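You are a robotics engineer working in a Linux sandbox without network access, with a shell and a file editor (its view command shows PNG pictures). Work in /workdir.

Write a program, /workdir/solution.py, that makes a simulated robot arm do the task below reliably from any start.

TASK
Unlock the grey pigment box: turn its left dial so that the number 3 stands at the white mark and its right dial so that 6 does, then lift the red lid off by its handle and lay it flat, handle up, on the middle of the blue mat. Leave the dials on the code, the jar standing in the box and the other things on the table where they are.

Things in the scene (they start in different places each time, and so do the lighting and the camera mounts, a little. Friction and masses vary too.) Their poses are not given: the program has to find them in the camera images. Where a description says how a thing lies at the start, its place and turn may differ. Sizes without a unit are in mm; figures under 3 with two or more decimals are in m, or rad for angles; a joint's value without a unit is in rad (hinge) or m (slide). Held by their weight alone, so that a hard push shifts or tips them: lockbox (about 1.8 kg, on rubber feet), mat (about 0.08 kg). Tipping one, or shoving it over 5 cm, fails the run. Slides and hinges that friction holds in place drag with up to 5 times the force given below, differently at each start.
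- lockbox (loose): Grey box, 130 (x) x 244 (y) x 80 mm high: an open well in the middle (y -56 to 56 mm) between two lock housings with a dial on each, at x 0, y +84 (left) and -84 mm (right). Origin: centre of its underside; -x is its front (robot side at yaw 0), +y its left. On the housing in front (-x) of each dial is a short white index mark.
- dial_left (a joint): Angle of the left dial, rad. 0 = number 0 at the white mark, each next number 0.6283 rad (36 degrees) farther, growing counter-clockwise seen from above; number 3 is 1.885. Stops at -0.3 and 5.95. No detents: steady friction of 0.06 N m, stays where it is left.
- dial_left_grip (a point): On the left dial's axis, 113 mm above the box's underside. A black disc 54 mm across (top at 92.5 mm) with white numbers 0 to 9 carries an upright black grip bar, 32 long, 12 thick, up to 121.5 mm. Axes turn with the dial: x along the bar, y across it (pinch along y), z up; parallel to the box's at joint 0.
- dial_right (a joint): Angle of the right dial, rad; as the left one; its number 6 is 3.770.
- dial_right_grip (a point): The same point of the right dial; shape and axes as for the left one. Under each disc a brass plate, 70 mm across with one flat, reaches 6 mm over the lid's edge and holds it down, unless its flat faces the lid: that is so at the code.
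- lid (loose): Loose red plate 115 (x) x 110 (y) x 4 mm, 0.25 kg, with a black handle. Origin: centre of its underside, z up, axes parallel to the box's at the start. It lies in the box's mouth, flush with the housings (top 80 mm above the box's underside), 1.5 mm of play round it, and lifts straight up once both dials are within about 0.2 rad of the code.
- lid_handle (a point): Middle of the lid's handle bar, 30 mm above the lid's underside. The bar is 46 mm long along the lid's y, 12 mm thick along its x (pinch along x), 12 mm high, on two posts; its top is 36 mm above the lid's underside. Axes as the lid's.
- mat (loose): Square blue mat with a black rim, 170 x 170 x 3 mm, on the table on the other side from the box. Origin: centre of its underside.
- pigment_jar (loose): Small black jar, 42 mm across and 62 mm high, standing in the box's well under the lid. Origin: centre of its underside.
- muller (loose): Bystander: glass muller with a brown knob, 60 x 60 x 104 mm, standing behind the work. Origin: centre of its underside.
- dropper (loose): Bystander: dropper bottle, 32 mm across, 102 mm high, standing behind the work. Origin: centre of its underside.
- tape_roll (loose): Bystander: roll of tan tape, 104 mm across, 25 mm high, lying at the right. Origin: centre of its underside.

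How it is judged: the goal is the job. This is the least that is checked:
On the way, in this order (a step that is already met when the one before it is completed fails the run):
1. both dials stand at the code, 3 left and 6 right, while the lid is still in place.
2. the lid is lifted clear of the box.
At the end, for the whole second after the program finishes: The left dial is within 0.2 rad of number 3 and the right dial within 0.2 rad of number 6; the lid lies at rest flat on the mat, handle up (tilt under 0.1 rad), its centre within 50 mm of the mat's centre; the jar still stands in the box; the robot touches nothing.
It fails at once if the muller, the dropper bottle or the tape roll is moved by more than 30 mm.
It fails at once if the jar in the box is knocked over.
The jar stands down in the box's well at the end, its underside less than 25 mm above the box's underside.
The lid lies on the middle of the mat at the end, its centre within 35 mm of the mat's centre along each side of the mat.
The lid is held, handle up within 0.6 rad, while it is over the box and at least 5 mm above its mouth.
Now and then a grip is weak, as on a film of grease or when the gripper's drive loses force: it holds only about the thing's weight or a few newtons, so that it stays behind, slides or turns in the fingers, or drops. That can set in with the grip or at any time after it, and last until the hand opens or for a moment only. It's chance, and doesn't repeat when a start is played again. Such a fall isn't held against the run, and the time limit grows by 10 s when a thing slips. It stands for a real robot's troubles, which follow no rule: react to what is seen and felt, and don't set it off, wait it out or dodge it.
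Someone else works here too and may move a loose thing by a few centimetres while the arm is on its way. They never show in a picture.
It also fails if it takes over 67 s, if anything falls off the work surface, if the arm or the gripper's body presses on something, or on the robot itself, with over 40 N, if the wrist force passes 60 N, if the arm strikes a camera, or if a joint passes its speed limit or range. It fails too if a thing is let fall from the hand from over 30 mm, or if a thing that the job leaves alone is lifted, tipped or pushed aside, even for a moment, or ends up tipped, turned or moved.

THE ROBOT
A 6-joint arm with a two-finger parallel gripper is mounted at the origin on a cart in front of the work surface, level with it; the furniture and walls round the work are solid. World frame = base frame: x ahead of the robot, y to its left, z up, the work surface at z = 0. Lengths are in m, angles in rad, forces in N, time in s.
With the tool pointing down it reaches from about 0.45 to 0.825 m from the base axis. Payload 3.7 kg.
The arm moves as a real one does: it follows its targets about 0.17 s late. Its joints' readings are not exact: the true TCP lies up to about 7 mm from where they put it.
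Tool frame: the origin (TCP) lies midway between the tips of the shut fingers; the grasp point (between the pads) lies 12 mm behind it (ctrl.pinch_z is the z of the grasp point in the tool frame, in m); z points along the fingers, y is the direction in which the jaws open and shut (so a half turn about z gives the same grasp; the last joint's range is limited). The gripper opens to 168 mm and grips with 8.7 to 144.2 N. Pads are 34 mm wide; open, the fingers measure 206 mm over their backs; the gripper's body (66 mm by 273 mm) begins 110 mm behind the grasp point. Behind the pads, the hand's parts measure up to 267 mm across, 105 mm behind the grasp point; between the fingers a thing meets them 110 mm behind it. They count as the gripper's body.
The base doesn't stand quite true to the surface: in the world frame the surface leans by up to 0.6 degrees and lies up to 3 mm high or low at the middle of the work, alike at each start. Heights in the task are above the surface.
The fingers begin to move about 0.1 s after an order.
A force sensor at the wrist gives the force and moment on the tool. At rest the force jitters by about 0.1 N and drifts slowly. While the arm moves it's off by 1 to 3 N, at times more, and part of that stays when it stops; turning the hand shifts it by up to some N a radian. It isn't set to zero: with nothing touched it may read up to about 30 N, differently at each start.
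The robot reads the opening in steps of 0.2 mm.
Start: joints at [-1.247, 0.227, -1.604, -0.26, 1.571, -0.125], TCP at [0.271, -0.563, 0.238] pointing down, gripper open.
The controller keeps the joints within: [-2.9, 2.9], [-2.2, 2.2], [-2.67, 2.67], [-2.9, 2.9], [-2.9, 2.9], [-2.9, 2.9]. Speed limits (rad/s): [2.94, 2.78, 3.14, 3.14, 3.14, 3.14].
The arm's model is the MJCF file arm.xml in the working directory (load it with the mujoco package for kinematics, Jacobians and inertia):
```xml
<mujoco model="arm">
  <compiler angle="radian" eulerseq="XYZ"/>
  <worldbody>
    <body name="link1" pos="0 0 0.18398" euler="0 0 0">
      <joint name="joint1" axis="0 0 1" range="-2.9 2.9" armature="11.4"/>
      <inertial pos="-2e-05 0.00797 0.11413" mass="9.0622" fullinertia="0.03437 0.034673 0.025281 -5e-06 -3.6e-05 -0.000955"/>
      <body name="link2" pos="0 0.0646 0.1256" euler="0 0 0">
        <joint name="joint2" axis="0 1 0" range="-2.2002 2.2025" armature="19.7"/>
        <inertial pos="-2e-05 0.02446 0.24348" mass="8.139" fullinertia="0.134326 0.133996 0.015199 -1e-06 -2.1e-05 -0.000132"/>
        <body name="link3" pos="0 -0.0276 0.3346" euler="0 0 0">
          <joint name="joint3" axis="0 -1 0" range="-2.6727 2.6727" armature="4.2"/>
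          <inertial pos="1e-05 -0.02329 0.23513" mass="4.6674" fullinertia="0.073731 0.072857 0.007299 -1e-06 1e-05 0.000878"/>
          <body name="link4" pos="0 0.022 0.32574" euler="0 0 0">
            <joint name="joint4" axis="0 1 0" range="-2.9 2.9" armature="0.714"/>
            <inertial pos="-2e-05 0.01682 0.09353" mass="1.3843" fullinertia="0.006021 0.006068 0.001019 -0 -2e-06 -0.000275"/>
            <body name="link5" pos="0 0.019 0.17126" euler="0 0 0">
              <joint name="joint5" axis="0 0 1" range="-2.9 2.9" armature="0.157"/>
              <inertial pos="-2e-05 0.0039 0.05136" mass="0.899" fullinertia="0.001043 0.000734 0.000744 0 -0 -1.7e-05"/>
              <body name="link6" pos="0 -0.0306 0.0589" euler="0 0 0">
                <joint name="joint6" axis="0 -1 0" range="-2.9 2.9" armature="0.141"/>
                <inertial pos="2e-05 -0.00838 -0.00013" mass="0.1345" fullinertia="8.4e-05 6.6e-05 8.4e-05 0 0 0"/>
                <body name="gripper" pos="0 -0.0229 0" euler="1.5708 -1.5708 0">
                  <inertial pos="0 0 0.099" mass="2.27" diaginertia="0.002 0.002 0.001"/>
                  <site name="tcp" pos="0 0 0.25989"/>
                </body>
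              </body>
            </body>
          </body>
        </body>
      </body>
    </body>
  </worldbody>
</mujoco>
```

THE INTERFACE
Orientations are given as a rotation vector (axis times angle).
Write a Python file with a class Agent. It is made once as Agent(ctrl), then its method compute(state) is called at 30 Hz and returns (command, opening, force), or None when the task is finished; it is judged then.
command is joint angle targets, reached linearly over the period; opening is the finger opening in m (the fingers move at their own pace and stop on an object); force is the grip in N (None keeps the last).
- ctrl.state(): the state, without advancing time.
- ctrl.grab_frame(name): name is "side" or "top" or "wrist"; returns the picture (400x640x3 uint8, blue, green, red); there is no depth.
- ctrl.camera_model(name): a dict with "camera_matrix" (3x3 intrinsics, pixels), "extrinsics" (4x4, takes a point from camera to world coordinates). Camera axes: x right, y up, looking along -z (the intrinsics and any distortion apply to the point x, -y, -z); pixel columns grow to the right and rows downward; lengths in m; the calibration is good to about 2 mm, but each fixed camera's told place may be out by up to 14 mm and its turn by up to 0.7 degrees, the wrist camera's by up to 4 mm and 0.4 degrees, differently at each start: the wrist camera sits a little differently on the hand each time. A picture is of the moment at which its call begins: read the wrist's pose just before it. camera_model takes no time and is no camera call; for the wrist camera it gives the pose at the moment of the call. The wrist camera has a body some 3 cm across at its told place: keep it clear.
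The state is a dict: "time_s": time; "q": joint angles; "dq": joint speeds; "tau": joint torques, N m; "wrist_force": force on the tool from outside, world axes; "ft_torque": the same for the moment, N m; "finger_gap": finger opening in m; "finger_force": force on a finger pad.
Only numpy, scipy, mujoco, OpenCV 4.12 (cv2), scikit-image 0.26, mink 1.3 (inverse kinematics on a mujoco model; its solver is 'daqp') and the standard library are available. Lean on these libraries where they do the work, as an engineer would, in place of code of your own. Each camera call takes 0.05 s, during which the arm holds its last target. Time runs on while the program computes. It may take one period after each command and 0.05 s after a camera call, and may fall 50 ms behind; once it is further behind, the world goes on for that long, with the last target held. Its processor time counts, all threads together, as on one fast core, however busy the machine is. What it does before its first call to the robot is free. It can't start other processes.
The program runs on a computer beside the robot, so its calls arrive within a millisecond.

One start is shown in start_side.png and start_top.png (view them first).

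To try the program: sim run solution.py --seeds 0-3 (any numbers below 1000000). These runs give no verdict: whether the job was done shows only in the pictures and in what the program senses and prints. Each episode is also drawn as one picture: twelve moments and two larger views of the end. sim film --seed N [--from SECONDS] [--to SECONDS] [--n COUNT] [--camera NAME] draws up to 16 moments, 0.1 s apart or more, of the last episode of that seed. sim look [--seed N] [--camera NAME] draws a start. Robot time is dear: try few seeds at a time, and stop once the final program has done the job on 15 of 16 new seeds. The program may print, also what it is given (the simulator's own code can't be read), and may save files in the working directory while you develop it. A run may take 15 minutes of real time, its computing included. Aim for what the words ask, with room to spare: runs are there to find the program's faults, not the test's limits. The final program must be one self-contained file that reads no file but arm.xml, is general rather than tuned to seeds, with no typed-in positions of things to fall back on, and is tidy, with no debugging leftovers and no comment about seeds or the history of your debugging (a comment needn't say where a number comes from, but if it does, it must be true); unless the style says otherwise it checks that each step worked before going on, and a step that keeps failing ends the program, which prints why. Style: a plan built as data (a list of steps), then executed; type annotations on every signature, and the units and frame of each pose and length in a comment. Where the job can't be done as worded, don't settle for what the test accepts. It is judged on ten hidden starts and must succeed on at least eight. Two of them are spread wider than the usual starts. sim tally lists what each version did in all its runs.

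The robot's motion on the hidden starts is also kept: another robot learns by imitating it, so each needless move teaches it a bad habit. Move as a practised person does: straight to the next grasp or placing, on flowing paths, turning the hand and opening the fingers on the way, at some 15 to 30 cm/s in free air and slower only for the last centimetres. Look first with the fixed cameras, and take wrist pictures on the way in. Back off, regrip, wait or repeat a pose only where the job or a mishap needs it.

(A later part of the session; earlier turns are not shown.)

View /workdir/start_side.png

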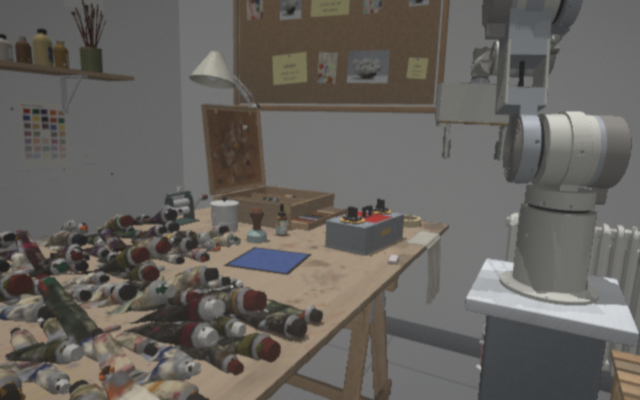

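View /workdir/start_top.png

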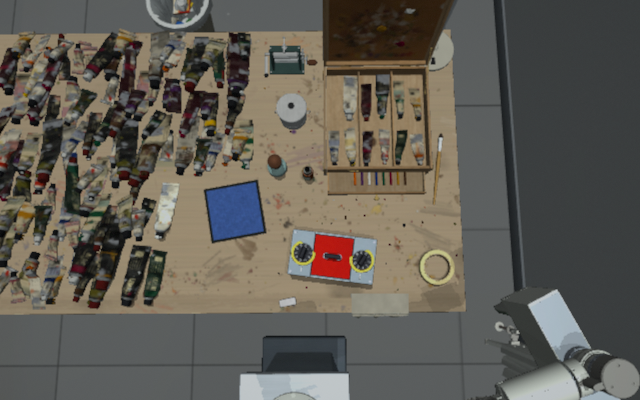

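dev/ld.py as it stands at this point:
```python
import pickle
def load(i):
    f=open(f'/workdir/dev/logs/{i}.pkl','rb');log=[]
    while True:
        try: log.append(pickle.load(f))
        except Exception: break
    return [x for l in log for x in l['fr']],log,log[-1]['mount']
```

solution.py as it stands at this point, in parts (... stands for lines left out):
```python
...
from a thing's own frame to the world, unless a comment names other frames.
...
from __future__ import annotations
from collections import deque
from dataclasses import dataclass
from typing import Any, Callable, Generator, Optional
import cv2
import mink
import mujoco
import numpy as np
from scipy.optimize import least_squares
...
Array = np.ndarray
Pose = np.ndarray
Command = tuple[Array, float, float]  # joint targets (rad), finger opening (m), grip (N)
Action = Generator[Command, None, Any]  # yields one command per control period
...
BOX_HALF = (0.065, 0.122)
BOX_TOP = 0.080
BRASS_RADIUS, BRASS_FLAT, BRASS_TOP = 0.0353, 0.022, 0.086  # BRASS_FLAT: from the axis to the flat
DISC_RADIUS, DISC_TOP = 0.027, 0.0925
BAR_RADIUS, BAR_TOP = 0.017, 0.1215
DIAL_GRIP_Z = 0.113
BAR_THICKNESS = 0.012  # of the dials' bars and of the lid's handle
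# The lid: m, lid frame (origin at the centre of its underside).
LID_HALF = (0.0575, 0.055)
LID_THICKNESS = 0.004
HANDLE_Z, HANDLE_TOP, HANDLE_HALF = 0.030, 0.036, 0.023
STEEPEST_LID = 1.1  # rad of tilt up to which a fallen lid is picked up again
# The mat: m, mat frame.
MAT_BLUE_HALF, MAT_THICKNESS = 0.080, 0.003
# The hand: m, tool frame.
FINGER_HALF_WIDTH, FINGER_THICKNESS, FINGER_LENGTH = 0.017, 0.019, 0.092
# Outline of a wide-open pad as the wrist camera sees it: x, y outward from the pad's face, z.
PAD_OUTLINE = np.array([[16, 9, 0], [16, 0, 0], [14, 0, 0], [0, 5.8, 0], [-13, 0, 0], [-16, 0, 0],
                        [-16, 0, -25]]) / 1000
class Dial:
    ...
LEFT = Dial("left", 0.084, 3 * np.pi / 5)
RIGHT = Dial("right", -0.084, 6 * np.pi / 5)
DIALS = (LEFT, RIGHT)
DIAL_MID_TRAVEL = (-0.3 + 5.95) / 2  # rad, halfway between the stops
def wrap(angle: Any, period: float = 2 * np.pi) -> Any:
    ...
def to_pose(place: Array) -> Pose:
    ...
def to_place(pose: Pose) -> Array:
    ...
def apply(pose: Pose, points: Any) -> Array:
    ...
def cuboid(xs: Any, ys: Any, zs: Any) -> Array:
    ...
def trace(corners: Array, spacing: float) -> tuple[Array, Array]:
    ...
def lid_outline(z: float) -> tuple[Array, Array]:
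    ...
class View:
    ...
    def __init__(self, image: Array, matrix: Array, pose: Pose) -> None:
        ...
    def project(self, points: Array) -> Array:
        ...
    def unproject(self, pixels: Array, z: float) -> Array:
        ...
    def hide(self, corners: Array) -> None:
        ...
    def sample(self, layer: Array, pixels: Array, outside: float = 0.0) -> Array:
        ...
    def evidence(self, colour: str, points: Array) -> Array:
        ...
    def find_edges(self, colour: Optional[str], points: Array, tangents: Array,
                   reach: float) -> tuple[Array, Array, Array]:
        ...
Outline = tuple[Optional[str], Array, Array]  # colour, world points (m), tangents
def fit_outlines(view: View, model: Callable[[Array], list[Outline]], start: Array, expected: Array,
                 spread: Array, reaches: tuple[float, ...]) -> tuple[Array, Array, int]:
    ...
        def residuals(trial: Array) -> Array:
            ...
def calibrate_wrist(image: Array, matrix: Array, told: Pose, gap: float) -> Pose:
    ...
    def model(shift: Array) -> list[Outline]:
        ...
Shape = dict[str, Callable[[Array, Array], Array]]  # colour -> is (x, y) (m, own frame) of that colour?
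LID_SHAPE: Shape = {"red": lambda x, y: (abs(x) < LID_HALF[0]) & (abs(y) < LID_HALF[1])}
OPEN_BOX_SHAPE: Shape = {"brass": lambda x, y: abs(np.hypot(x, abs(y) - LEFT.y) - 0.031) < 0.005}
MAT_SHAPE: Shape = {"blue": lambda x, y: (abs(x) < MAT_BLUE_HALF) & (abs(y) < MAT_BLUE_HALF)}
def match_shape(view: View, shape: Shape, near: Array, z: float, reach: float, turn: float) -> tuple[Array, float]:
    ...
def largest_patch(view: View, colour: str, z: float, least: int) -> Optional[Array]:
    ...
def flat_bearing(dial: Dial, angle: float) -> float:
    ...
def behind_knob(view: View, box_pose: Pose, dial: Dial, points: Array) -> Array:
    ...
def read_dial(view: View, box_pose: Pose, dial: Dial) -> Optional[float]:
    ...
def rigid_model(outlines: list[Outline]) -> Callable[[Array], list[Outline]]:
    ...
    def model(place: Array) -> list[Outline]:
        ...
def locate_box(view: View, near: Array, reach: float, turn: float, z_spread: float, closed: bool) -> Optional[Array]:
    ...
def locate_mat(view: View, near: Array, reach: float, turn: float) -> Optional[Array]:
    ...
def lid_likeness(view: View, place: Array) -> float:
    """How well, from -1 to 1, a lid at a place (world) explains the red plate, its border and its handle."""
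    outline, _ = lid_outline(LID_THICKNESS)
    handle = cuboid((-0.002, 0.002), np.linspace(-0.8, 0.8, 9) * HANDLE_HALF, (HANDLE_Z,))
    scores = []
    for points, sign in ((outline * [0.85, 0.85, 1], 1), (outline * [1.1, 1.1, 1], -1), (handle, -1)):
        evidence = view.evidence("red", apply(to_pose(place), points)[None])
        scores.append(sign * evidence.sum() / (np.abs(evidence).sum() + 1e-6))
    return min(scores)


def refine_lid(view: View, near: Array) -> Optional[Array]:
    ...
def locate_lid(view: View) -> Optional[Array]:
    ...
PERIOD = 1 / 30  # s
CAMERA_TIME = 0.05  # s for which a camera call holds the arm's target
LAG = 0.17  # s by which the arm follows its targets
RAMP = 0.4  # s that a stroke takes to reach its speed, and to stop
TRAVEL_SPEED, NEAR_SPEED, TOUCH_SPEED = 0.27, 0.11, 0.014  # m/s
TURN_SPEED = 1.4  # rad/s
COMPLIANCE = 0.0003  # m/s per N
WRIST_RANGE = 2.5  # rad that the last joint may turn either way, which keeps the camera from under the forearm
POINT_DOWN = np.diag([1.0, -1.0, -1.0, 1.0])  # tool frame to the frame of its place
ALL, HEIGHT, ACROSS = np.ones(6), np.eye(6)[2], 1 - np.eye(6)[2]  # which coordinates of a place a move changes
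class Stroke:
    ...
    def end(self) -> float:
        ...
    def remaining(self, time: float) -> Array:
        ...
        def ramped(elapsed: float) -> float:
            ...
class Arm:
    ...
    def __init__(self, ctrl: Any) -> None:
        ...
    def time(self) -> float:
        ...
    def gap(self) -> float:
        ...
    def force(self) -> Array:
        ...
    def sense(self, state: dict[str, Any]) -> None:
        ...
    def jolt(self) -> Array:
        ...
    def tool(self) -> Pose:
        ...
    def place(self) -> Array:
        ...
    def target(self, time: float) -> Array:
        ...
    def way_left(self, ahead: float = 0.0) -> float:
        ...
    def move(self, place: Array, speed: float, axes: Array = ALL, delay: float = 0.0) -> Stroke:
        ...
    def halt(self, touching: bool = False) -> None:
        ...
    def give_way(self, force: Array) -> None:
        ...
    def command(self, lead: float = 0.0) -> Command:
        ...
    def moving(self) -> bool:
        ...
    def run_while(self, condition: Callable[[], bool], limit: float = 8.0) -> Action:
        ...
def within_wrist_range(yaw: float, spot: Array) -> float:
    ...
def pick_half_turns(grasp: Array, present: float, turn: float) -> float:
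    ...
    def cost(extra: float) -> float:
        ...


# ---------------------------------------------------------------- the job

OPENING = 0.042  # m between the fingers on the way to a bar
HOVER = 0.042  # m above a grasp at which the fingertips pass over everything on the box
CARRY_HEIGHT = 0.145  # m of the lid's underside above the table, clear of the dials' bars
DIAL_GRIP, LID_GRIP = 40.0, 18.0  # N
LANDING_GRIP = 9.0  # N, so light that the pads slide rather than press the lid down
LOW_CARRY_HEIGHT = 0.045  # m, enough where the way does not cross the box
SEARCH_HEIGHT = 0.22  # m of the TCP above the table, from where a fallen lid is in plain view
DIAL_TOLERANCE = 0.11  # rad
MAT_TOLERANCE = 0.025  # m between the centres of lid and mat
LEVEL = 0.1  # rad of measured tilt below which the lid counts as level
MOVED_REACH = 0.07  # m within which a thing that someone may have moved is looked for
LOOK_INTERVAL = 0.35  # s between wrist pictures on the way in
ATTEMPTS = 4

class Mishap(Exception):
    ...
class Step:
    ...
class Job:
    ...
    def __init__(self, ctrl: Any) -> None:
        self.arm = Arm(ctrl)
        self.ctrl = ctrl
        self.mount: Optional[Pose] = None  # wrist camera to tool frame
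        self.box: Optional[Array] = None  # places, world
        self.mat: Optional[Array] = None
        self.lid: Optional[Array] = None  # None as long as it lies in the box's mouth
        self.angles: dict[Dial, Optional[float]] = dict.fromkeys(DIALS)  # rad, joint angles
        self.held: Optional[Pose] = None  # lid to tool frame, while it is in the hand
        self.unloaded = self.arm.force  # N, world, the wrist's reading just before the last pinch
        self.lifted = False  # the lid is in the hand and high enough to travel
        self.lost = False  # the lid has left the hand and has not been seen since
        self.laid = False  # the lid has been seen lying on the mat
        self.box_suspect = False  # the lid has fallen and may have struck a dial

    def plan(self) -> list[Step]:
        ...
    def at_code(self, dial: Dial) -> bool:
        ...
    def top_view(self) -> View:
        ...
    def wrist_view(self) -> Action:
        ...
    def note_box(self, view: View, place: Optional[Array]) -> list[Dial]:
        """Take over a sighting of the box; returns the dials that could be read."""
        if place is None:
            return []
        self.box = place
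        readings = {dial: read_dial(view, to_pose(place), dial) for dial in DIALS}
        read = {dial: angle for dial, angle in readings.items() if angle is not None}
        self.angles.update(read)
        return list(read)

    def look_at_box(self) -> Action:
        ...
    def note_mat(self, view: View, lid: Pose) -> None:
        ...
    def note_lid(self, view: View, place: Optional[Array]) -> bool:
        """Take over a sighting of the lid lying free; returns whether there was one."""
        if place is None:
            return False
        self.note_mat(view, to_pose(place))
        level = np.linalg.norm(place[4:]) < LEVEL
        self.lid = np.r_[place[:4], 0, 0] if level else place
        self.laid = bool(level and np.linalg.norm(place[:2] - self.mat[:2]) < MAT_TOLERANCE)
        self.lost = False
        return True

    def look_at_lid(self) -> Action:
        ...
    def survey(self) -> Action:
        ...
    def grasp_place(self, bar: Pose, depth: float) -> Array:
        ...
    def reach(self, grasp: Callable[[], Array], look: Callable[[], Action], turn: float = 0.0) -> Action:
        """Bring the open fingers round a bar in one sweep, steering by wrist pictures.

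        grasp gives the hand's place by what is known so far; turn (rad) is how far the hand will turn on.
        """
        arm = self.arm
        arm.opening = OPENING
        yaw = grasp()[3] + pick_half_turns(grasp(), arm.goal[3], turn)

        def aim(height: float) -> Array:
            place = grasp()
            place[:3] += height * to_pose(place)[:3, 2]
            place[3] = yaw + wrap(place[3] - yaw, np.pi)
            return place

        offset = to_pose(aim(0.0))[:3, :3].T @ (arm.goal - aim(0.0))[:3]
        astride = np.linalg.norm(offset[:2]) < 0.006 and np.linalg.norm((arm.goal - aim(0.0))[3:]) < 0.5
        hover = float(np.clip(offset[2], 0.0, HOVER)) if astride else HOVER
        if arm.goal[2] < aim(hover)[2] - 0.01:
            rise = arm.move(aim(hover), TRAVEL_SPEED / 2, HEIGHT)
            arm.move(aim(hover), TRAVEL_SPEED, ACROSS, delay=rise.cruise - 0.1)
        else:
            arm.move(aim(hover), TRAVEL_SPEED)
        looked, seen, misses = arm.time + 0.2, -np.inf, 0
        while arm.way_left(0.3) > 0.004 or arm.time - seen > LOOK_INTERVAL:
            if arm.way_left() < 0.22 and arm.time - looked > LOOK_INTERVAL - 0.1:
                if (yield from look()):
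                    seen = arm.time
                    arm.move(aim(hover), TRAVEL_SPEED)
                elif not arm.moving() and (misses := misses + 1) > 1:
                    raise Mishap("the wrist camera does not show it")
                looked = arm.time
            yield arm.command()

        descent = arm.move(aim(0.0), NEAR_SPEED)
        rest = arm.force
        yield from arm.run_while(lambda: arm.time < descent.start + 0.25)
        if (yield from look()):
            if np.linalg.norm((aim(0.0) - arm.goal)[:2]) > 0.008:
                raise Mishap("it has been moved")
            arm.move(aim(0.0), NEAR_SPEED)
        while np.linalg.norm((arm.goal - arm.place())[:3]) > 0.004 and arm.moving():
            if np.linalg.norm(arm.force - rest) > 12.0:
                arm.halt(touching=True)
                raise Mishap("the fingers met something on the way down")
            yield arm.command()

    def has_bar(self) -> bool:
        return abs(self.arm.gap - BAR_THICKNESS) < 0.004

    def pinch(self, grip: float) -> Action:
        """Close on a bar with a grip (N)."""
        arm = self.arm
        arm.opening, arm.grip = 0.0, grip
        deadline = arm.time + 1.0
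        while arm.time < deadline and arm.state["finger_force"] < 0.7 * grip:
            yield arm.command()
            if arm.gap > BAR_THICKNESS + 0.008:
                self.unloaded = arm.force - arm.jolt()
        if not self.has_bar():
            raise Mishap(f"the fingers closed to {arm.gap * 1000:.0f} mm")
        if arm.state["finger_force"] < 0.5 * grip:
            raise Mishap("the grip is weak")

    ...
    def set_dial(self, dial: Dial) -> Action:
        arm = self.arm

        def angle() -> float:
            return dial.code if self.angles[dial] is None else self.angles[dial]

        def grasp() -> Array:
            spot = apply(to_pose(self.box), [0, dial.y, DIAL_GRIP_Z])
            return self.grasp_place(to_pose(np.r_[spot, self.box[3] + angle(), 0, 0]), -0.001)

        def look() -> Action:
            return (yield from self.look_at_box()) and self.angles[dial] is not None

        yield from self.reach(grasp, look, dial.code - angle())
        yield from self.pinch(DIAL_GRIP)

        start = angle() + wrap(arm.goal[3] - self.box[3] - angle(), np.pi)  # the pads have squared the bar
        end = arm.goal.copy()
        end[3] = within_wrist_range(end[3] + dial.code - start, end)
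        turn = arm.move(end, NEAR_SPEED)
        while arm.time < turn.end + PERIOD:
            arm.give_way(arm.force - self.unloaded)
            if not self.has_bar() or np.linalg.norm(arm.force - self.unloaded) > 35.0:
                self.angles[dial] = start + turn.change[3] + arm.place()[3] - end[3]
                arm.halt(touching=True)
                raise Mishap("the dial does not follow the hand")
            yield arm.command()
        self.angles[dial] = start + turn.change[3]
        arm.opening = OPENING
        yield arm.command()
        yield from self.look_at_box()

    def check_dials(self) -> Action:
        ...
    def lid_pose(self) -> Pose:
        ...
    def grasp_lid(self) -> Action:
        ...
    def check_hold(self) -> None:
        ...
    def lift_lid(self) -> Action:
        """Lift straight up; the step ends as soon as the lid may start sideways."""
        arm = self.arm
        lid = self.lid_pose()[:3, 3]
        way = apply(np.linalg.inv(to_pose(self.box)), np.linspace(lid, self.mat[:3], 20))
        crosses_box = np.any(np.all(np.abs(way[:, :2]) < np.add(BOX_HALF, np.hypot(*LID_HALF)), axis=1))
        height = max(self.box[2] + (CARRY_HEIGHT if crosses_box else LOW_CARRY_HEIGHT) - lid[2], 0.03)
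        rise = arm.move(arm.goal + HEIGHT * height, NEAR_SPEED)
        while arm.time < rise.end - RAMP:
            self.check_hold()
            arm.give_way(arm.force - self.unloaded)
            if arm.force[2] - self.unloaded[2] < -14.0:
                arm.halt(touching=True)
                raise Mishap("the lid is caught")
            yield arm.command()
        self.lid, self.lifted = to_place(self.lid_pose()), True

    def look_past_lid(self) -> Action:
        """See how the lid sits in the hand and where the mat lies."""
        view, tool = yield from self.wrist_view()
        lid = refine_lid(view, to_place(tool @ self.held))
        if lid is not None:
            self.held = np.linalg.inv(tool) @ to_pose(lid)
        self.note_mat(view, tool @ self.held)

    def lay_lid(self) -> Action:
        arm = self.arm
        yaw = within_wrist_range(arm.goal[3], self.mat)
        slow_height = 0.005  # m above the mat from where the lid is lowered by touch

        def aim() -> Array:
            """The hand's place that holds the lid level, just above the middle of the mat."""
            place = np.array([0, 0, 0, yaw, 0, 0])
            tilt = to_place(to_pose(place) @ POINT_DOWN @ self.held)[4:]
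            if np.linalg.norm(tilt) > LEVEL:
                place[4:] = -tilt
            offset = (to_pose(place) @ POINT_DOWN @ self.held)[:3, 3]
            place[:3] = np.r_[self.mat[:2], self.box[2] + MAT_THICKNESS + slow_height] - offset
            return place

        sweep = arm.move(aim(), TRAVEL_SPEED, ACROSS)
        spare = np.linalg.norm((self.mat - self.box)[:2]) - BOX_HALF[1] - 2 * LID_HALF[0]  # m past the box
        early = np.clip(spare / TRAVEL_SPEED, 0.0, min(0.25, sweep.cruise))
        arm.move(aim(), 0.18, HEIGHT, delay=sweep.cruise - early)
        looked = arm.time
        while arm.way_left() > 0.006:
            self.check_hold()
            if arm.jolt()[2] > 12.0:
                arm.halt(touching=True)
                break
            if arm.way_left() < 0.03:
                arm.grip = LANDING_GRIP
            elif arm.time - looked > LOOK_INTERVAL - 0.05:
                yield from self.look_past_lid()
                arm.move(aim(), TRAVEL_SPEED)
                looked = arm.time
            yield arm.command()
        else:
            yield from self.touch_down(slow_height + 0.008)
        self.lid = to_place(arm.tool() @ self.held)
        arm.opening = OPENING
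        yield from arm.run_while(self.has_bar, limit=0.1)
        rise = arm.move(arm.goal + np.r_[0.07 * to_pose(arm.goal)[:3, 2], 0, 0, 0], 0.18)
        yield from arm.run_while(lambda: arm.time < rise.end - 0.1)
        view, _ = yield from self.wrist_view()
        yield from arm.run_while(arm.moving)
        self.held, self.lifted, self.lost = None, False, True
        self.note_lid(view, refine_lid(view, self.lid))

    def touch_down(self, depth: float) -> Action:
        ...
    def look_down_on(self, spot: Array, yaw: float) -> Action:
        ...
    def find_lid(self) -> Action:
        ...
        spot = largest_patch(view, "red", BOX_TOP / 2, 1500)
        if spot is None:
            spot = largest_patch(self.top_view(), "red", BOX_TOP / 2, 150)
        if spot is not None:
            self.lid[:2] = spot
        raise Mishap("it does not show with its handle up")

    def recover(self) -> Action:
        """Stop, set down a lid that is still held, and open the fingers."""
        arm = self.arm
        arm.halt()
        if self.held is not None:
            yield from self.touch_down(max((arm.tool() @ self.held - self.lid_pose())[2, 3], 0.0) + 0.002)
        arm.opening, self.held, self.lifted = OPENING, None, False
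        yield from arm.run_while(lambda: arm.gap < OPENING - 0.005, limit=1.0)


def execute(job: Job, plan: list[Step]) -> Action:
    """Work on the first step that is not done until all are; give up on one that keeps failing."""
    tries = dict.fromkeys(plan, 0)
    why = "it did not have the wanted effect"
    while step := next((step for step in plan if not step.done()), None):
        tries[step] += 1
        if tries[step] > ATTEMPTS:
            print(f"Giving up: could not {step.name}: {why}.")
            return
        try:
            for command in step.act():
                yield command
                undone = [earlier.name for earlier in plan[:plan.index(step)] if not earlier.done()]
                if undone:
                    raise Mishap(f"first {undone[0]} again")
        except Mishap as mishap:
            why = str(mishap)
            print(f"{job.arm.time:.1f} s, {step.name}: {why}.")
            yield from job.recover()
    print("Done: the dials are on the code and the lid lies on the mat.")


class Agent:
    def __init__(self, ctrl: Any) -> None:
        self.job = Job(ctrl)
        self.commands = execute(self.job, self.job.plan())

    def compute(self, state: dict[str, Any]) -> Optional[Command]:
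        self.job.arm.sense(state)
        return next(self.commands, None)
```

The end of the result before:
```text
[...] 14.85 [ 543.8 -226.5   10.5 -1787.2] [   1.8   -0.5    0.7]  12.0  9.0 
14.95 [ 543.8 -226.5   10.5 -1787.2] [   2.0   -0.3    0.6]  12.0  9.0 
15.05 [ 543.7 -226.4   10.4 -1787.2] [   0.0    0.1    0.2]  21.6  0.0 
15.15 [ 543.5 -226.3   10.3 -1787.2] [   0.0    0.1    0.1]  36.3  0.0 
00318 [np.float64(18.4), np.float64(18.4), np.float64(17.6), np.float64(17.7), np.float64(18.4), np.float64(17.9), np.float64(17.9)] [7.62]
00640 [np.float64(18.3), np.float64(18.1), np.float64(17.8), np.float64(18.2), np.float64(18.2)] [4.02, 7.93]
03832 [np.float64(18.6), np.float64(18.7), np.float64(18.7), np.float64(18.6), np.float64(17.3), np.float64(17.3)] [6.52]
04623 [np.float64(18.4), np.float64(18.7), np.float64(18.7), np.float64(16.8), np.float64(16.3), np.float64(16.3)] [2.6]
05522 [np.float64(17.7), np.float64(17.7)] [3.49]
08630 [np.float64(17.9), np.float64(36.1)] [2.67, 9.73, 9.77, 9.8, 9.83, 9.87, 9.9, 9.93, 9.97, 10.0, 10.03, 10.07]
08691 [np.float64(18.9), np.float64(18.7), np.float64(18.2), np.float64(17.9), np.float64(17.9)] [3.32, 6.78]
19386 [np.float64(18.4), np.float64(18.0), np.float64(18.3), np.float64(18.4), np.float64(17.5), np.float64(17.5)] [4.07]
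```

```bash
cd /workdir; python - <<'E'
s=open('solution.py').read()
def rep(a,b):
    global s
    assert s.count(a)==1,(s.count(a),a);s=s.replace(a,b)
def between(a,b,new):
    global s
    i=s.index(a);j=s.index(b,i);s=s[:i]+new+s[j:]
rep("HANDLE_Z, HANDLE_TOP, HANDLE_HALF = 0.030, 0.036, 0.023","HANDLE_Z, HANDLE_HALF, POST_Y = 0.030, 0.023, 0.017")
rep("""    scores = []
    for points, sign in ((outline * [0.85, 0.85, 1], 1), (outline * [1.1, 1.1, 1], -1), (handle, -1)):
""","""    feet = cuboid((-0.002, 0.002), (-POST_Y, POST_Y), (LID_THICKNESS,))
    scores = []
    for points, sign in ((outline * [0.85, 0.85, 1], 1), (outline * [1.1, 1.1, 1], -1), (handle, -1), (feet, -1)):
""")
rep("        self.box_suspect = False  #","        self.sighted = -np.inf  # s, when box or lid was last seen\n        self.box_suspect = False  #")
rep("        self.box = place\n","        self.box, self.sighted = place, self.arm.time\n")
rep("        self.lost = False\n        return True","        self.lost, self.sighted = False, self.arm.time\n        return True")
between("        looked, seen, misses","        descent =",'''        looked, misses = arm.time, 0
        while arm.way_left(0.3) > 0.004 or arm.time - self.sighted > LOOK_INTERVAL:
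            if arm.way_left() < 0.22 and arm.time - looked > LOOK_INTERVAL - 0.07:
                if (yield from look()):
                    arm.move(aim(hover), TRAVEL_SPEED)
                elif not arm.moving() and (misses := misses + 1) > 1:
                    raise Mishap("the wrist camera does not show it")
                looked = arm.time
            yield arm.command()

''')
rep('''        def look() -> Action:
            return (yield from self.look_at_box()) and self.angles[dial] is not None

        yield from self.reach(grasp, look, dial.code - angle())
''','''        yield from self.reach(grasp, self.look_at_box, dial.code - angle())
        if self.angles[dial] is None:
            raise Mishap("it cannot be read")
''')
rep('''    def pinch(self''','''    def grip_is_weak(self) -> bool:
        return self.arm.state["finger_force"] < 0.6 * self.arm.grip

    def pinch(self''')
rep('''while arm.time < deadline and arm.state["finger_force"] < 0.7 * grip:''','''while arm.time < deadline and self.grip_is_weak():''')
rep('''if arm.state["finger_force"] < 0.5 * grip:''','''if self.grip_is_weak():''')
rep("deadline = arm.time + 1.0\n","deadline = arm.time + 0.6\n")
between("        rise = arm.move(arm.goal + HEIGHT * height","    def lay_lid",'''        rise = arm.move(arm.goal + HEIGHT * height, NEAR_SPEED)
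        while arm.time < rise.end - RAMP - PERIOD - CAMERA_TIME:
            self.check_hold()
            arm.give_way(arm.force - self.unloaded)
            if self.grip_is_weak():
                raise Mishap("the grip has weakened")
            if arm.force[2] - self.unloaded[2] < -14.0:
                arm.halt(touching=True)
                raise Mishap("the lid is caught")
            yield arm.command()
        grasped = self.held
        yield from self.look_past_lid()
        self.check_hold()
        if self.held[2, 3] - grasped[2, 3] > 0.004:
            raise Mishap("the lid slides in the fingers")
        self.lid, self.lifted = to_place(self.lid_pose()), True

    def look_past_lid(self) -> Action:
        """See how the lid sits in the hand and where the mat lies."""
        view, tool = yield from self.wrist_view()
        lid = refine_lid(view, to_place(tool @ self.held))
        if lid is not None:
            self.held = np.linalg.inv(tool) @ to_pose(lid)
        self.note_mat(view, tool @ self.held)

''')
rep("        slow_height = 0.005  # m above the mat from where the lid is lowered by touch\n","")
s=s.replace("slow_height + 0.008","2.5 * TOUCH_HEIGHT").replace("slow_height","TOUCH_HEIGHT")
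rep("DIAL_TOLERANCE =","TOUCH_HEIGHT = 0.004  # m above a surface from where the lid is lowered by touch\nDIAL_TOLERANCE =")
rep('''            if arm.way_left() < 0.03:
                arm.grip = LANDING_GRIP
            elif arm.time - looked > LOOK_INTERVAL - 0.05:''','''            if arm.way_left() < 0.015:
                arm.grip = LANDING_GRIP
            elif self.grip_is_weak():
                arm.grip = DIAL_GRIP
            if arm.way_left() > 0.03 and arm.time - looked > LOOK_INTERVAL - 0.05:''')
rep("DIAL_GRIP, LID_GRIP =","FIRM_GRIP, LID_GRIP =")
s=s.replace("(DIAL_GRIP)","(FIRM_GRIP)").replace("= DIAL_GRIP\n","= FIRM_GRIP\n")
between("    def recover(","class Agent",'''    def recover(self) -> Action:
        """Stop, put a lid that is still held back where it lay, and open the fingers."""
        arm = self.arm
        arm.halt()
        if self.held is not None:
            height = (to_pose(arm.goal) @ POINT_DOWN @ self.held)[2, 3] - self.lid_pose()[2, 3]
            if height > TOUCH_HEIGHT:
                arm.move(arm.goal - HEIGHT * (height - TOUCH_HEIGHT), NEAR_SPEED / 2)
                yield from arm.run_while(lambda: arm.way_left() > 0.002 and arm.jolt()[2] < 8.0)
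            if arm.way_left() <= 0.002:
                yield from self.touch_down(float(np.clip(height, 0.0, TOUCH_HEIGHT)))
            arm.halt(touching=True)
            self.lid, self.lost = to_place(self.lid_pose()), True
        arm.opening, self.held, self.lifted = OPENING, None, False
        yield from arm.run_while(lambda: arm.gap < 0.7 * OPENING, limit=1.0)


def execute(job: Job, plan: list[Step]) -> Action:
    """Work on the first step that is not done until all are; give up on one that keeps failing."""
    failures = dict.fromkeys(plan, 0)
    while step := next((step for step in plan if not step.done()), None):
        try:
            for command in step.act():
                yield command
                for earlier in plan[:plan.index(step)]:
                    if not earlier.done():
                        raise Mishap(f"must {earlier.name} again first")
            if not step.done():
                raise Mishap("the check afterwards failed")
        except Mishap as mishap:
            print(f"{job.arm.time:.1f} s, {step.name}: {mishap}.")
            yield from job.recover()
            failures[step] += 1
            if failures[step] == ATTEMPTS:
                print(f"Giving up: could not {step.name}: {mishap}.")
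                return
    print("Done: the dials are on the code and the lid lies on the mat.")


''')
open('solution.py','w').write(s)
E
cat > dev/t3.py <<'E'
import sys;sys.path[:0]=['dev','.']
from ld import load
from solution import *
np.set_printoptions(precision=3,suppress=True,linewidth=200)
m=mujoco.MjModel.from_xml_path('arm.xml');d=mujoco.MjData(m)
def fk(q):
    d.qpos[:]=q;mujoco.mj_kinematics(m,d);T=np.eye(4);T[:3,:3]=d.site_xmat[0].reshape(3,3);T[:3,3]=d.site_xpos[0];return T
def wv(f,C):
    n,st,cm,im=f;T=fk(st['q']);v=View(im,cm['camera_matrix'],T@C);g=st['finger_gap']/2
    for s in(-1,1): v.hide(apply(T,cuboid((-.019,.019),(s*(g-.002),s*(g+.021)),(.002,-.092))))
    v.hide(apply(T,cuboid((-.1,.019),(-.2,.2),(-.092,))));return v
if __name__=='__main__':
  for i in ('08630','05522','00318','04623'):
    fr,log,C=load(i)
    for k,f in enumerate(fr):
        if f[0]=='wrist' and k>5 and f[1]['finger_gap']>.1: v=wv(f,C);p=locate_lid(v);print(i,k,p,p is not None and lid_likeness(v,p))
  for i in ('08630','03832','00318','04623','19386','08691','00640'):
    fr,log,C=load(i);l=log[-1]
    if l['lid'] is not None: v=wv([f for f in fr if f[0]=='wrist'][-1],C);print(i,'end',lid_likeness(v,l['lid']))
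E
python dev/t3.py; cat solution.py | sed -n '/^# -* the job/,$p'
```

```text
08630 17 None False
08630 24 None False
08630 32 None False
05522 15 None False
05522 16 None False
05522 17 None False
05522 18 None False
05522 19 None False
05522 20 None False
05522 21 None False
00318 16 [ 0.358  0.126 -0.005 -1.877 -0.007  0.008] 0.9999995
04623 15 [ 0.507  0.041 -0.007  2.992  0.007  0.002] 0.99999976
08630 end -0.9999999
03832 end 0.99999976
00318 end 0.99999976
04623 end 0.99999976
19386 end 0.99999976
08691 end 0.99999976
00640 end 0.99999976
# ---------------------------------------------------------------- the job

OPENING = 0.042  # m between the fingers on the way to a bar
HOVER = 0.042  # m above a grasp at which the fingertips pass over everything on the box
CARRY_HEIGHT = 0.145  # m of the lid's underside above the table, clear of the dials' bars
FIRM_GRIP, LID_GRIP = 40.0, 18.0  # N
LANDING_GRIP = 9.0  # N, so light that the pads slide rather than press the lid down
LOW_CARRY_HEIGHT = 0.045  # m, enough where the way does not cross the box
SEARCH_HEIGHT = 0.22  # m of the TCP above the table, from where a fallen lid is in plain view
TOUCH_HEIGHT = 0.004  # m above a surface from where the lid is lowered by touch
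DIAL_TOLERANCE = 0.11  # rad
MAT_TOLERANCE = 0.025  # m between the centres of lid and mat
LEVEL = 0.1  # rad of measured tilt below which the lid counts as level
MOVED_REACH = 0.07  # m within which a thing that someone may have moved is looked for
LOOK_INTERVAL = 0.35  # s between wrist pictures on the way in
ATTEMPTS = 4


class Mishap(Exception):
    """A step went wrong in a way that trying again may mend."""


@dataclass(frozen=True)
class Step:
    name: str
    act: Callable[[], Action]
    done: Callable[[], bool]


class Job:
    """What is known of the scene, and the actions that the plan is made of."""

    def __init__(self, ctrl: Any) -> None:
        self.arm = Arm(ctrl)
        self.ctrl = ctrl
        self.mount: Optional[Pose] = None  # wrist camera to tool frame
        self.box: Optional[Array] = None  # places, world
        self.mat: Optional[Array] = None
        self.lid: Optional[Array] = None  # None as long as it lies in the box's mouth
        self.angles: dict[Dial, Optional[float]] = dict.fromkeys(DIALS)  # rad, joint angles
        self.held: Optional[Pose] = None  # lid to tool frame, while it is in the hand
        self.unloaded = self.arm.force  # N, world, the wrist's reading just before the last pinch
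        self.lifted = False  # the lid is in the hand and high enough to travel
        self.lost = False  # the lid has left the hand and has not been seen since
        self.laid = False  # the lid has been seen lying on the mat
        self.sighted = -np.inf  # s, when box or lid was last seen
        self.box_suspect = False  # the lid has fallen and may have struck a dial

    def plan(self) -> list[Step]:
        return [
            Step("find the box and the mat", self.survey, lambda: self.box is not None and self.mat is not None),
            Step("set the right dial", lambda: self.set_dial(RIGHT), lambda: self.at_code(RIGHT)),
            Step("set the left dial", lambda: self.set_dial(LEFT), lambda: self.at_code(LEFT)),
            Step("find the lid", self.find_lid, lambda: not self.lost),
            Step("grasp the lid", self.grasp_lid, lambda: self.held is not None or self.laid),
            Step("lift the lid", self.lift_lid, lambda: self.lifted or self.laid),
            Step("lay the lid on the mat", self.lay_lid, lambda: self.laid),
            Step("check the dials", self.check_dials, lambda: not self.box_suspect),
        ]

    def at_code(self, dial: Dial) -> bool:
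        return self.angles[dial] is not None and abs(self.angles[dial] - dial.code) < DIAL_TOLERANCE

    # Looking

    def top_view(self) -> View:
        camera = self.ctrl.camera_model("top")
        view = View(self.ctrl.grab_frame("top"), camera["camera_matrix"], camera["extrinsics"])
        self.arm.state = self.ctrl.state()
        return view

    def wrist_view(self) -> Action:
        """Take a wrist picture without breaking stride; returns its View and the tool's pose at that moment."""
        arm = self.arm
        yield arm.command(lead=CAMERA_TIME / 2)
        arm.state = self.ctrl.state()
        tool, half_gap, camera = arm.tool(), arm.gap / 2, self.ctrl.camera_model("wrist")
        view = View(self.ctrl.grab_frame("wrist"), camera["camera_matrix"], tool @ self.mount)
        arm.state = self.ctrl.state()
        margin = 0.002  # m
        width = FINGER_HALF_WIDTH + margin
        for side in (-1, 1):
            faces = side * np.array([half_gap - margin, half_gap + FINGER_THICKNESS + margin])
            view.hide(apply(tool, cuboid((-width, width), faces, (margin, -FINGER_LENGTH))))
        view.hide(apply(tool, cuboid((-0.1, width), (-0.2, 0.2), (-FINGER_LENGTH,))))
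        return view, tool

    def note_box(self, view: View, place: Optional[Array]) -> list[Dial]:
        """Take over a sighting of the box; returns the dials that could be read."""
        if place is None:
            return []
        self.box, self.sighted = place, self.arm.time
        readings = {dial: read_dial(view, to_pose(place), dial) for dial in DIALS}
        read = {dial: angle for dial, angle in readings.items() if angle is not None}
        self.angles.update(read)
        return list(read)

    def look_at_box(self) -> Action:
        """Returns whether the box was seen."""
        view, _ = yield from self.wrist_view()
        place = locate_box(view, self.box, MOVED_REACH, 0.3, 0.005, self.lid is None)
        self.note_box(view, place)
        return place is not None

    def note_mat(self, view: View, lid: Pose) -> None:
        """Take over where the mat lies, if enough of it shows past the lid."""
        x, y = np.array(LID_HALF) + 0.003
        view.hide(apply(lid, cuboid((-x, x), (-y, y), (0, LID_THICKNESS))))
        mat = locate_mat(view, np.r_[self.mat[:2], self.box[2], self.mat[3:]], MOVED_REACH, 0.3)
        if mat is not None:
            self.mat = mat

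    def note_lid(self, view: View, place: Optional[Array]) -> bool:
        """Take over a sighting of the lid lying free; returns whether there was one."""
        if place is None:
            return False
        self.note_mat(view, to_pose(place))
        level = np.linalg.norm(place[4:]) < LEVEL
        self.lid = np.r_[place[:4], 0, 0] if level else place
        self.laid = bool(level and np.linalg.norm(place[:2] - self.mat[:2]) < MAT_TOLERANCE)
        self.lost, self.sighted = False, self.arm.time
        return True

    def look_at_lid(self) -> Action:
        """Returns whether the lid was seen near where it is thought to lie."""
        if self.lid is None:
            return (yield from self.look_at_box())
        view, _ = yield from self.wrist_view()
        return self.note_lid(view, refine_lid(view, self.lid))

    def survey(self) -> Action:
        """Find box and mat from above, and the wrist camera's true seat on the hand."""
        arm = self.arm
        if self.mount is None:
            camera = self.ctrl.camera_model("wrist")
            told = np.linalg.inv(arm.tool()) @ camera["extrinsics"]
            self.mount = calibrate_wrist(self.ctrl.grab_frame("wrist"), camera["camera_matrix"], told, arm.gap)
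            yield arm.command()
        view = self.top_view()
        lid, mat = largest_patch(view, "red", BOX_TOP, 300), largest_patch(view, "blue", MAT_THICKNESS, 300)
        if lid is None or mat is None:
            raise Mishap("the top camera does not show both the lid and the mat")
        self.note_box(view, locate_box(view, np.r_[lid, 0, 0, 0, 0], 0.012, 1.5, 1e-5, True))
        self.mat = locate_mat(view, np.r_[mat, 0, 0, 0, 0], 0.012, np.pi / 4)
        arm.state = self.ctrl.state()

    # Grasping

    def grasp_place(self, bar: Pose, depth: float) -> Array:
        """The hand's place that pinches across y of a bar's frame, its grasp point depth (m) below the origin."""
        return to_place(bar @ to_pose(np.array([0, 0, self.ctrl.pinch_z - depth, 0, 0, 0])))

    def reach(self, grasp: Callable[[], Array], look: Callable[[], Action], turn: float = 0.0) -> Action:
        """Bring the open fingers round a bar in one sweep, steering by wrist pictures.

        grasp gives the hand's place by what is known so far; turn (rad) is how far the hand will turn on.
        """
        arm = self.arm
        arm.opening = OPENING
        yaw = grasp()[3] + pick_half_turns(grasp(), arm.goal[3], turn)

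        def aim(height: float) -> Array:
            place = grasp()
            place[:3] += height * to_pose(place)[:3, 2]
            place[3] = yaw + wrap(place[3] - yaw, np.pi)
            return place

        offset = to_pose(aim(0.0))[:3, :3].T @ (arm.goal - aim(0.0))[:3]
        astride = np.linalg.norm(offset[:2]) < 0.006 and np.linalg.norm((arm.goal - aim(0.0))[3:]) < 0.5
        hover = float(np.clip(offset[2], 0.0, HOVER)) if astride else HOVER
        if arm.goal[2] < aim(hover)[2] - 0.01:
            rise = arm.move(aim(hover), TRAVEL_SPEED / 2, HEIGHT)
            arm.move(aim(hover), TRAVEL_SPEED, ACROSS, delay=rise.cruise - 0.1)
        else:
            arm.move(aim(hover), TRAVEL_SPEED)
        looked, misses = arm.time, 0
        while arm.way_left(0.3) > 0.004 or arm.time - self.sighted > LOOK_INTERVAL:
            if arm.way_left() < 0.22 and arm.time - looked > LOOK_INTERVAL - 0.07:
                if (yield from look()):
                    arm.move(aim(hover), TRAVEL_SPEED)
                elif not arm.moving() and (misses := misses + 1) > 1:
                    raise Mishap("the wrist camera does not show it")
                looked = arm.time
            yield arm.command()

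        descent = arm.move(aim(0.0), NEAR_SPEED)
        rest = arm.force
        yield from arm.run_while(lambda: arm.time < descent.start + 0.25)
        if (yield from look()):
            if np.linalg.norm((aim(0.0) - arm.goal)[:2]) > 0.008:
                raise Mishap("it has been moved")
            arm.move(aim(0.0), NEAR_SPEED)
        while np.linalg.norm((arm.goal - arm.place())[:3]) > 0.004 and arm.moving():
            if np.linalg.norm(arm.force - rest) > 12.0:
                arm.halt(touching=True)
                raise Mishap("the fingers met something on the way down")
            yield arm.command()

    def has_bar(self) -> bool:
        return abs(self.arm.gap - BAR_THICKNESS) < 0.004

    def grip_is_weak(self) -> bool:
        return self.arm.state["finger_force"] < 0.6 * self.arm.grip

    def pinch(self, grip: float) -> Action:
        """Close on a bar with a grip (N)."""
        arm = self.arm
        arm.opening, arm.grip = 0.0, grip
        deadline = arm.time + 0.6
        while arm.time < deadline and self.grip_is_weak():
            yield arm.command()
            if arm.gap > BAR_THICKNESS + 0.008:
                self.unloaded = arm.force - arm.jolt()
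        if not self.has_bar():
            raise Mishap(f"the fingers closed to {arm.gap * 1000:.0f} mm")
        if self.grip_is_weak():
            raise Mishap("the grip is weak")

    # The dials

    def set_dial(self, dial: Dial) -> Action:
        arm = self.arm

        def angle() -> float:
            return dial.code if self.angles[dial] is None else self.angles[dial]

        def grasp() -> Array:
            spot = apply(to_pose(self.box), [0, dial.y, DIAL_GRIP_Z])
            return self.grasp_place(to_pose(np.r_[spot, self.box[3] + angle(), 0, 0]), -0.001)

        yield from self.reach(grasp, self.look_at_box, dial.code - angle())
        if self.angles[dial] is None:
            raise Mishap("it cannot be read")
        yield from self.pinch(FIRM_GRIP)

        start = angle() + wrap(arm.goal[3] - self.box[3] - angle(), np.pi)  # the pads have squared the bar
        end = arm.goal.copy()
        end[3] = within_wrist_range(end[3] + dial.code - start, end)
        turn = arm.move(end, NEAR_SPEED)
        while arm.time < turn.end + PERIOD:
            arm.give_way(arm.force - self.unloaded)
            if not self.has_bar() or np.linalg.norm(arm.force - self.unloaded) > 35.0:
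                self.angles[dial] = start + turn.change[3] + arm.place()[3] - end[3]
                arm.halt(touching=True)
                raise Mishap("the dial does not follow the hand")
            yield arm.command()
        self.angles[dial] = start + turn.change[3]
        arm.opening = OPENING
        yield arm.command()
        yield from self.look_at_box()

    def check_dials(self) -> Action:
        """Read both dials of the open box: from above, or failing that with the wrist camera."""
        arm = self.arm
        view = self.top_view()
        place = locate_box(view, np.r_[self.box[:2], 0, self.box[3], 0, 0], MOVED_REACH, 0.3, 1e-5, False)
        angles = [None if place is None else read_dial(view, to_pose(place), dial) for dial in DIALS]
        if not all(angle is not None and abs(angle - dial.code) < DIAL_TOLERANCE for dial, angle in zip(DIALS, angles)):
            yield from self.look_down_on(self.box, self.box[3])
            view, _ = yield from self.wrist_view()
            if len(self.note_box(view, locate_box(view, self.box, MOVED_REACH, 0.3, 0.005, False))) < len(DIALS):
                raise Mishap("they cannot be read")
        self.box_suspect = False

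    # The lid

    def lid_pose(self) -> Pose:
        """The lid's pose where it last lay."""
        if self.lid is not None:
            return to_pose(self.lid)
        return to_pose(np.r_[apply(to_pose(self.box), [0, 0, BOX_TOP - LID_THICKNESS]), self.box[3], 0, 0])

    def grasp_lid(self) -> Action:
        handle = to_pose(np.array([0, 0, HANDLE_Z, np.pi / 2, 0, 0]))
        try:
            yield from self.reach(lambda: self.grasp_place(self.lid_pose() @ handle, 0.002), self.look_at_lid)
            yield from self.pinch(LID_GRIP)
        except Mishap:
            self.lost = self.lid is not None
            raise
        self.held = np.linalg.inv(self.arm.tool()) @ self.lid_pose()

    def check_hold(self) -> None:
        if not self.has_bar():
            pose = self.arm.tool() @ self.held if self.lifted else self.lid_pose()
            self.lid, self.held, self.lost, self.box_suspect = to_place(pose), None, True, True
            raise Mishap("the lid has slipped from the fingers")

    def lift_lid(self) -> Action:
        """Lift straight up; the step ends as soon as the lid may start sideways."""
        arm = self.arm
        lid = self.lid_pose()[:3, 3]
        way = apply(np.linalg.inv(to_pose(self.box)), np.linspace(lid, self.mat[:3], 20))
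        crosses_box = np.any(np.all(np.abs(way[:, :2]) < np.add(BOX_HALF, np.hypot(*LID_HALF)), axis=1))
        height = max(self.box[2] + (CARRY_HEIGHT if crosses_box else LOW_CARRY_HEIGHT) - lid[2], 0.03)
        rise = arm.move(arm.goal + HEIGHT * height, NEAR_SPEED)
        while arm.time < rise.end - RAMP - PERIOD - CAMERA_TIME:
            self.check_hold()
            arm.give_way(arm.force - self.unloaded)
            if self.grip_is_weak():
                raise Mishap("the grip has weakened")
            if arm.force[2] - self.unloaded[2] < -14.0:
                arm.halt(touching=True)
                raise Mishap("the lid is caught")
            yield arm.command()
        grasped = self.held
        yield from self.look_past_lid()
        self.check_hold()
        if self.held[2, 3] - grasped[2, 3] > 0.004:
            raise Mishap("the lid slides in the fingers")
        self.lid, self.lifted = to_place(self.lid_pose()), True

    def look_past_lid(self) -> Action:
        """See how the lid sits in the hand and where the mat lies."""
        view, tool = yield from self.wrist_view()
        lid = refine_lid(view, to_place(tool @ self.held))
        if lid is not None:
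            self.held = np.linalg.inv(tool) @ to_pose(lid)
        self.note_mat(view, tool @ self.held)

    def lay_lid(self) -> Action:
        arm = self.arm
        yaw = within_wrist_range(arm.goal[3], self.mat)

        def aim() -> Array:
            """The hand's place that holds the lid level, just above the middle of the mat."""
            place = np.array([0, 0, 0, yaw, 0, 0])
            tilt = to_place(to_pose(place) @ POINT_DOWN @ self.held)[4:]
            if np.linalg.norm(tilt) > LEVEL:
                place[4:] = -tilt
            offset = (to_pose(place) @ POINT_DOWN @ self.held)[:3, 3]
            place[:3] = np.r_[self.mat[:2], self.box[2] + MAT_THICKNESS + TOUCH_HEIGHT] - offset
            return place

        sweep = arm.move(aim(), TRAVEL_SPEED, ACROSS)
        spare = np.linalg.norm((self.mat - self.box)[:2]) - BOX_HALF[1] - 2 * LID_HALF[0]  # m past the box
        early = np.clip(spare / TRAVEL_SPEED, 0.0, min(0.25, sweep.cruise))
        arm.move(aim(), 0.18, HEIGHT, delay=sweep.cruise - early)
        looked = arm.time
        while arm.way_left() > 0.006:
            self.check_hold()
            if arm.jolt()[2] > 12.0:
                arm.halt(touching=True)
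                break
            if arm.way_left() < 0.015:
                arm.grip = LANDING_GRIP
            elif self.grip_is_weak():
                arm.grip = FIRM_GRIP
            if arm.way_left() > 0.03 and arm.time - looked > LOOK_INTERVAL - 0.05:
                yield from self.look_past_lid()
                arm.move(aim(), TRAVEL_SPEED)
                looked = arm.time
            yield arm.command()
        else:
            yield from self.touch_down(2.5 * TOUCH_HEIGHT)
        self.lid = to_place(arm.tool() @ self.held)
        arm.opening = OPENING
        yield from arm.run_while(self.has_bar, limit=0.1)
        rise = arm.move(arm.goal + np.r_[0.07 * to_pose(arm.goal)[:3, 2], 0, 0, 0], 0.18)
        yield from arm.run_while(lambda: arm.time < rise.end - 0.1)
        view, _ = yield from self.wrist_view()
        yield from arm.run_while(arm.moving)
        self.held, self.lifted, self.lost = None, False, True
        self.note_lid(view, refine_lid(view, self.lid))

    def touch_down(self, depth: float) -> Action:
        """Lower the held lid slowly until it bears on something, by at most depth (m)."""
        arm = self.arm
        arm.grip = LANDING_GRIP
        arm.move(arm.goal - HEIGHT * depth, TOUCH_SPEED)
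        yield from arm.run_while(lambda: arm.moving() and arm.jolt()[2] < 3.0)
        arm.halt(touching=True)

    # After a mishap

    def look_down_on(self, spot: Array, yaw: float) -> Action:
        """Bring the hand, wide open and at a yaw (rad), to where its camera has a spot (m, world) in plain view."""
        arm = self.arm
        arm.opening = 0.14
        place = np.r_[spot[:2], self.box[2] + SEARCH_HEIGHT, within_wrist_range(yaw, spot), 0, 0]
        below = max(self.box[2] + CARRY_HEIGHT - arm.goal[2], 0.0)
        arm.move(place, TRAVEL_SPEED, HEIGHT)
        arm.move(place, TRAVEL_SPEED, ACROSS, delay=below / TRAVEL_SPEED)
        yield from arm.run_while(arm.moving)

    def find_lid(self) -> Action:
        """Look where the lid was lost; if it does not show there, let the other camera say where to look."""
        arm = self.arm
        if (yield from self.look_at_lid()):
            return
        yield from self.look_down_on(self.lid, arm.goal[3])
        view, _ = yield from self.wrist_view()
        if self.note_lid(view, locate_lid(view)):
            return
        spot = largest_patch(view, "red", BOX_TOP / 2, 1500)
        if spot is None:
            spot = largest_patch(self.top_view(), "red", BOX_TOP / 2, 150)
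        if spot is not None:
            self.lid[:2] = spot
        raise Mishap("it does not show with its handle up")

    def recover(self) -> Action:
        """Stop, put a lid that is still held back where it lay, and open the fingers."""
        arm = self.arm
        arm.halt()
        if self.held is not None:
            height = (to_pose(arm.goal) @ POINT_DOWN @ self.held)[2, 3] - self.lid_pose()[2, 3]
            if height > TOUCH_HEIGHT:
                arm.move(arm.goal - HEIGHT * (height - TOUCH_HEIGHT), NEAR_SPEED / 2)
                yield from arm.run_while(lambda: arm.way_left() > 0.002 and arm.jolt()[2] < 8.0)
            if arm.way_left() <= 0.002:
                yield from self.touch_down(float(np.clip(height, 0.0, TOUCH_HEIGHT)))
            arm.halt(touching=True)
            self.lid, self.lost = to_place(self.lid_pose()), True
        arm.opening, self.held, self.lifted = OPENING, None, False
        yield from arm.run_while(lambda: arm.gap < 0.7 * OPENING, limit=1.0)


def execute(job: Job, plan: list[Step]) -> Action:
    """Work on the first step that is not done until all are; give up on one that keeps failing."""
    failures = dict.fromkeys(plan, 0)
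    while step := next((step for step in plan if not step.done()), None):
        try:
            for command in step.act():
                yield command
                for earlier in plan[:plan.index(step)]:
                    if not earlier.done():
                        raise Mishap(f"must {earlier.name} again first")
            if not step.done():
                raise Mishap("the check afterwards failed")
        except Mishap as mishap:
            print(f"{job.arm.time:.1f} s, {step.name}: {mishap}.")
            yield from job.recover()
            failures[step] += 1
            if failures[step] == ATTEMPTS:
                print(f"Giving up: could not {step.name}: {mishap}.")
                return
    print("Done: the dials are on the code and the lid lies on the mat.")


class Agent:
    def __init__(self, ctrl: Any) -> None:
        self.job = Job(ctrl)
        self.commands = execute(self.job, self.job.plan())

    def compute(self, state: dict[str, Any]) -> Optional[Command]:
        self.job.arm.sense(state)
        return next(self.commands, None)
```

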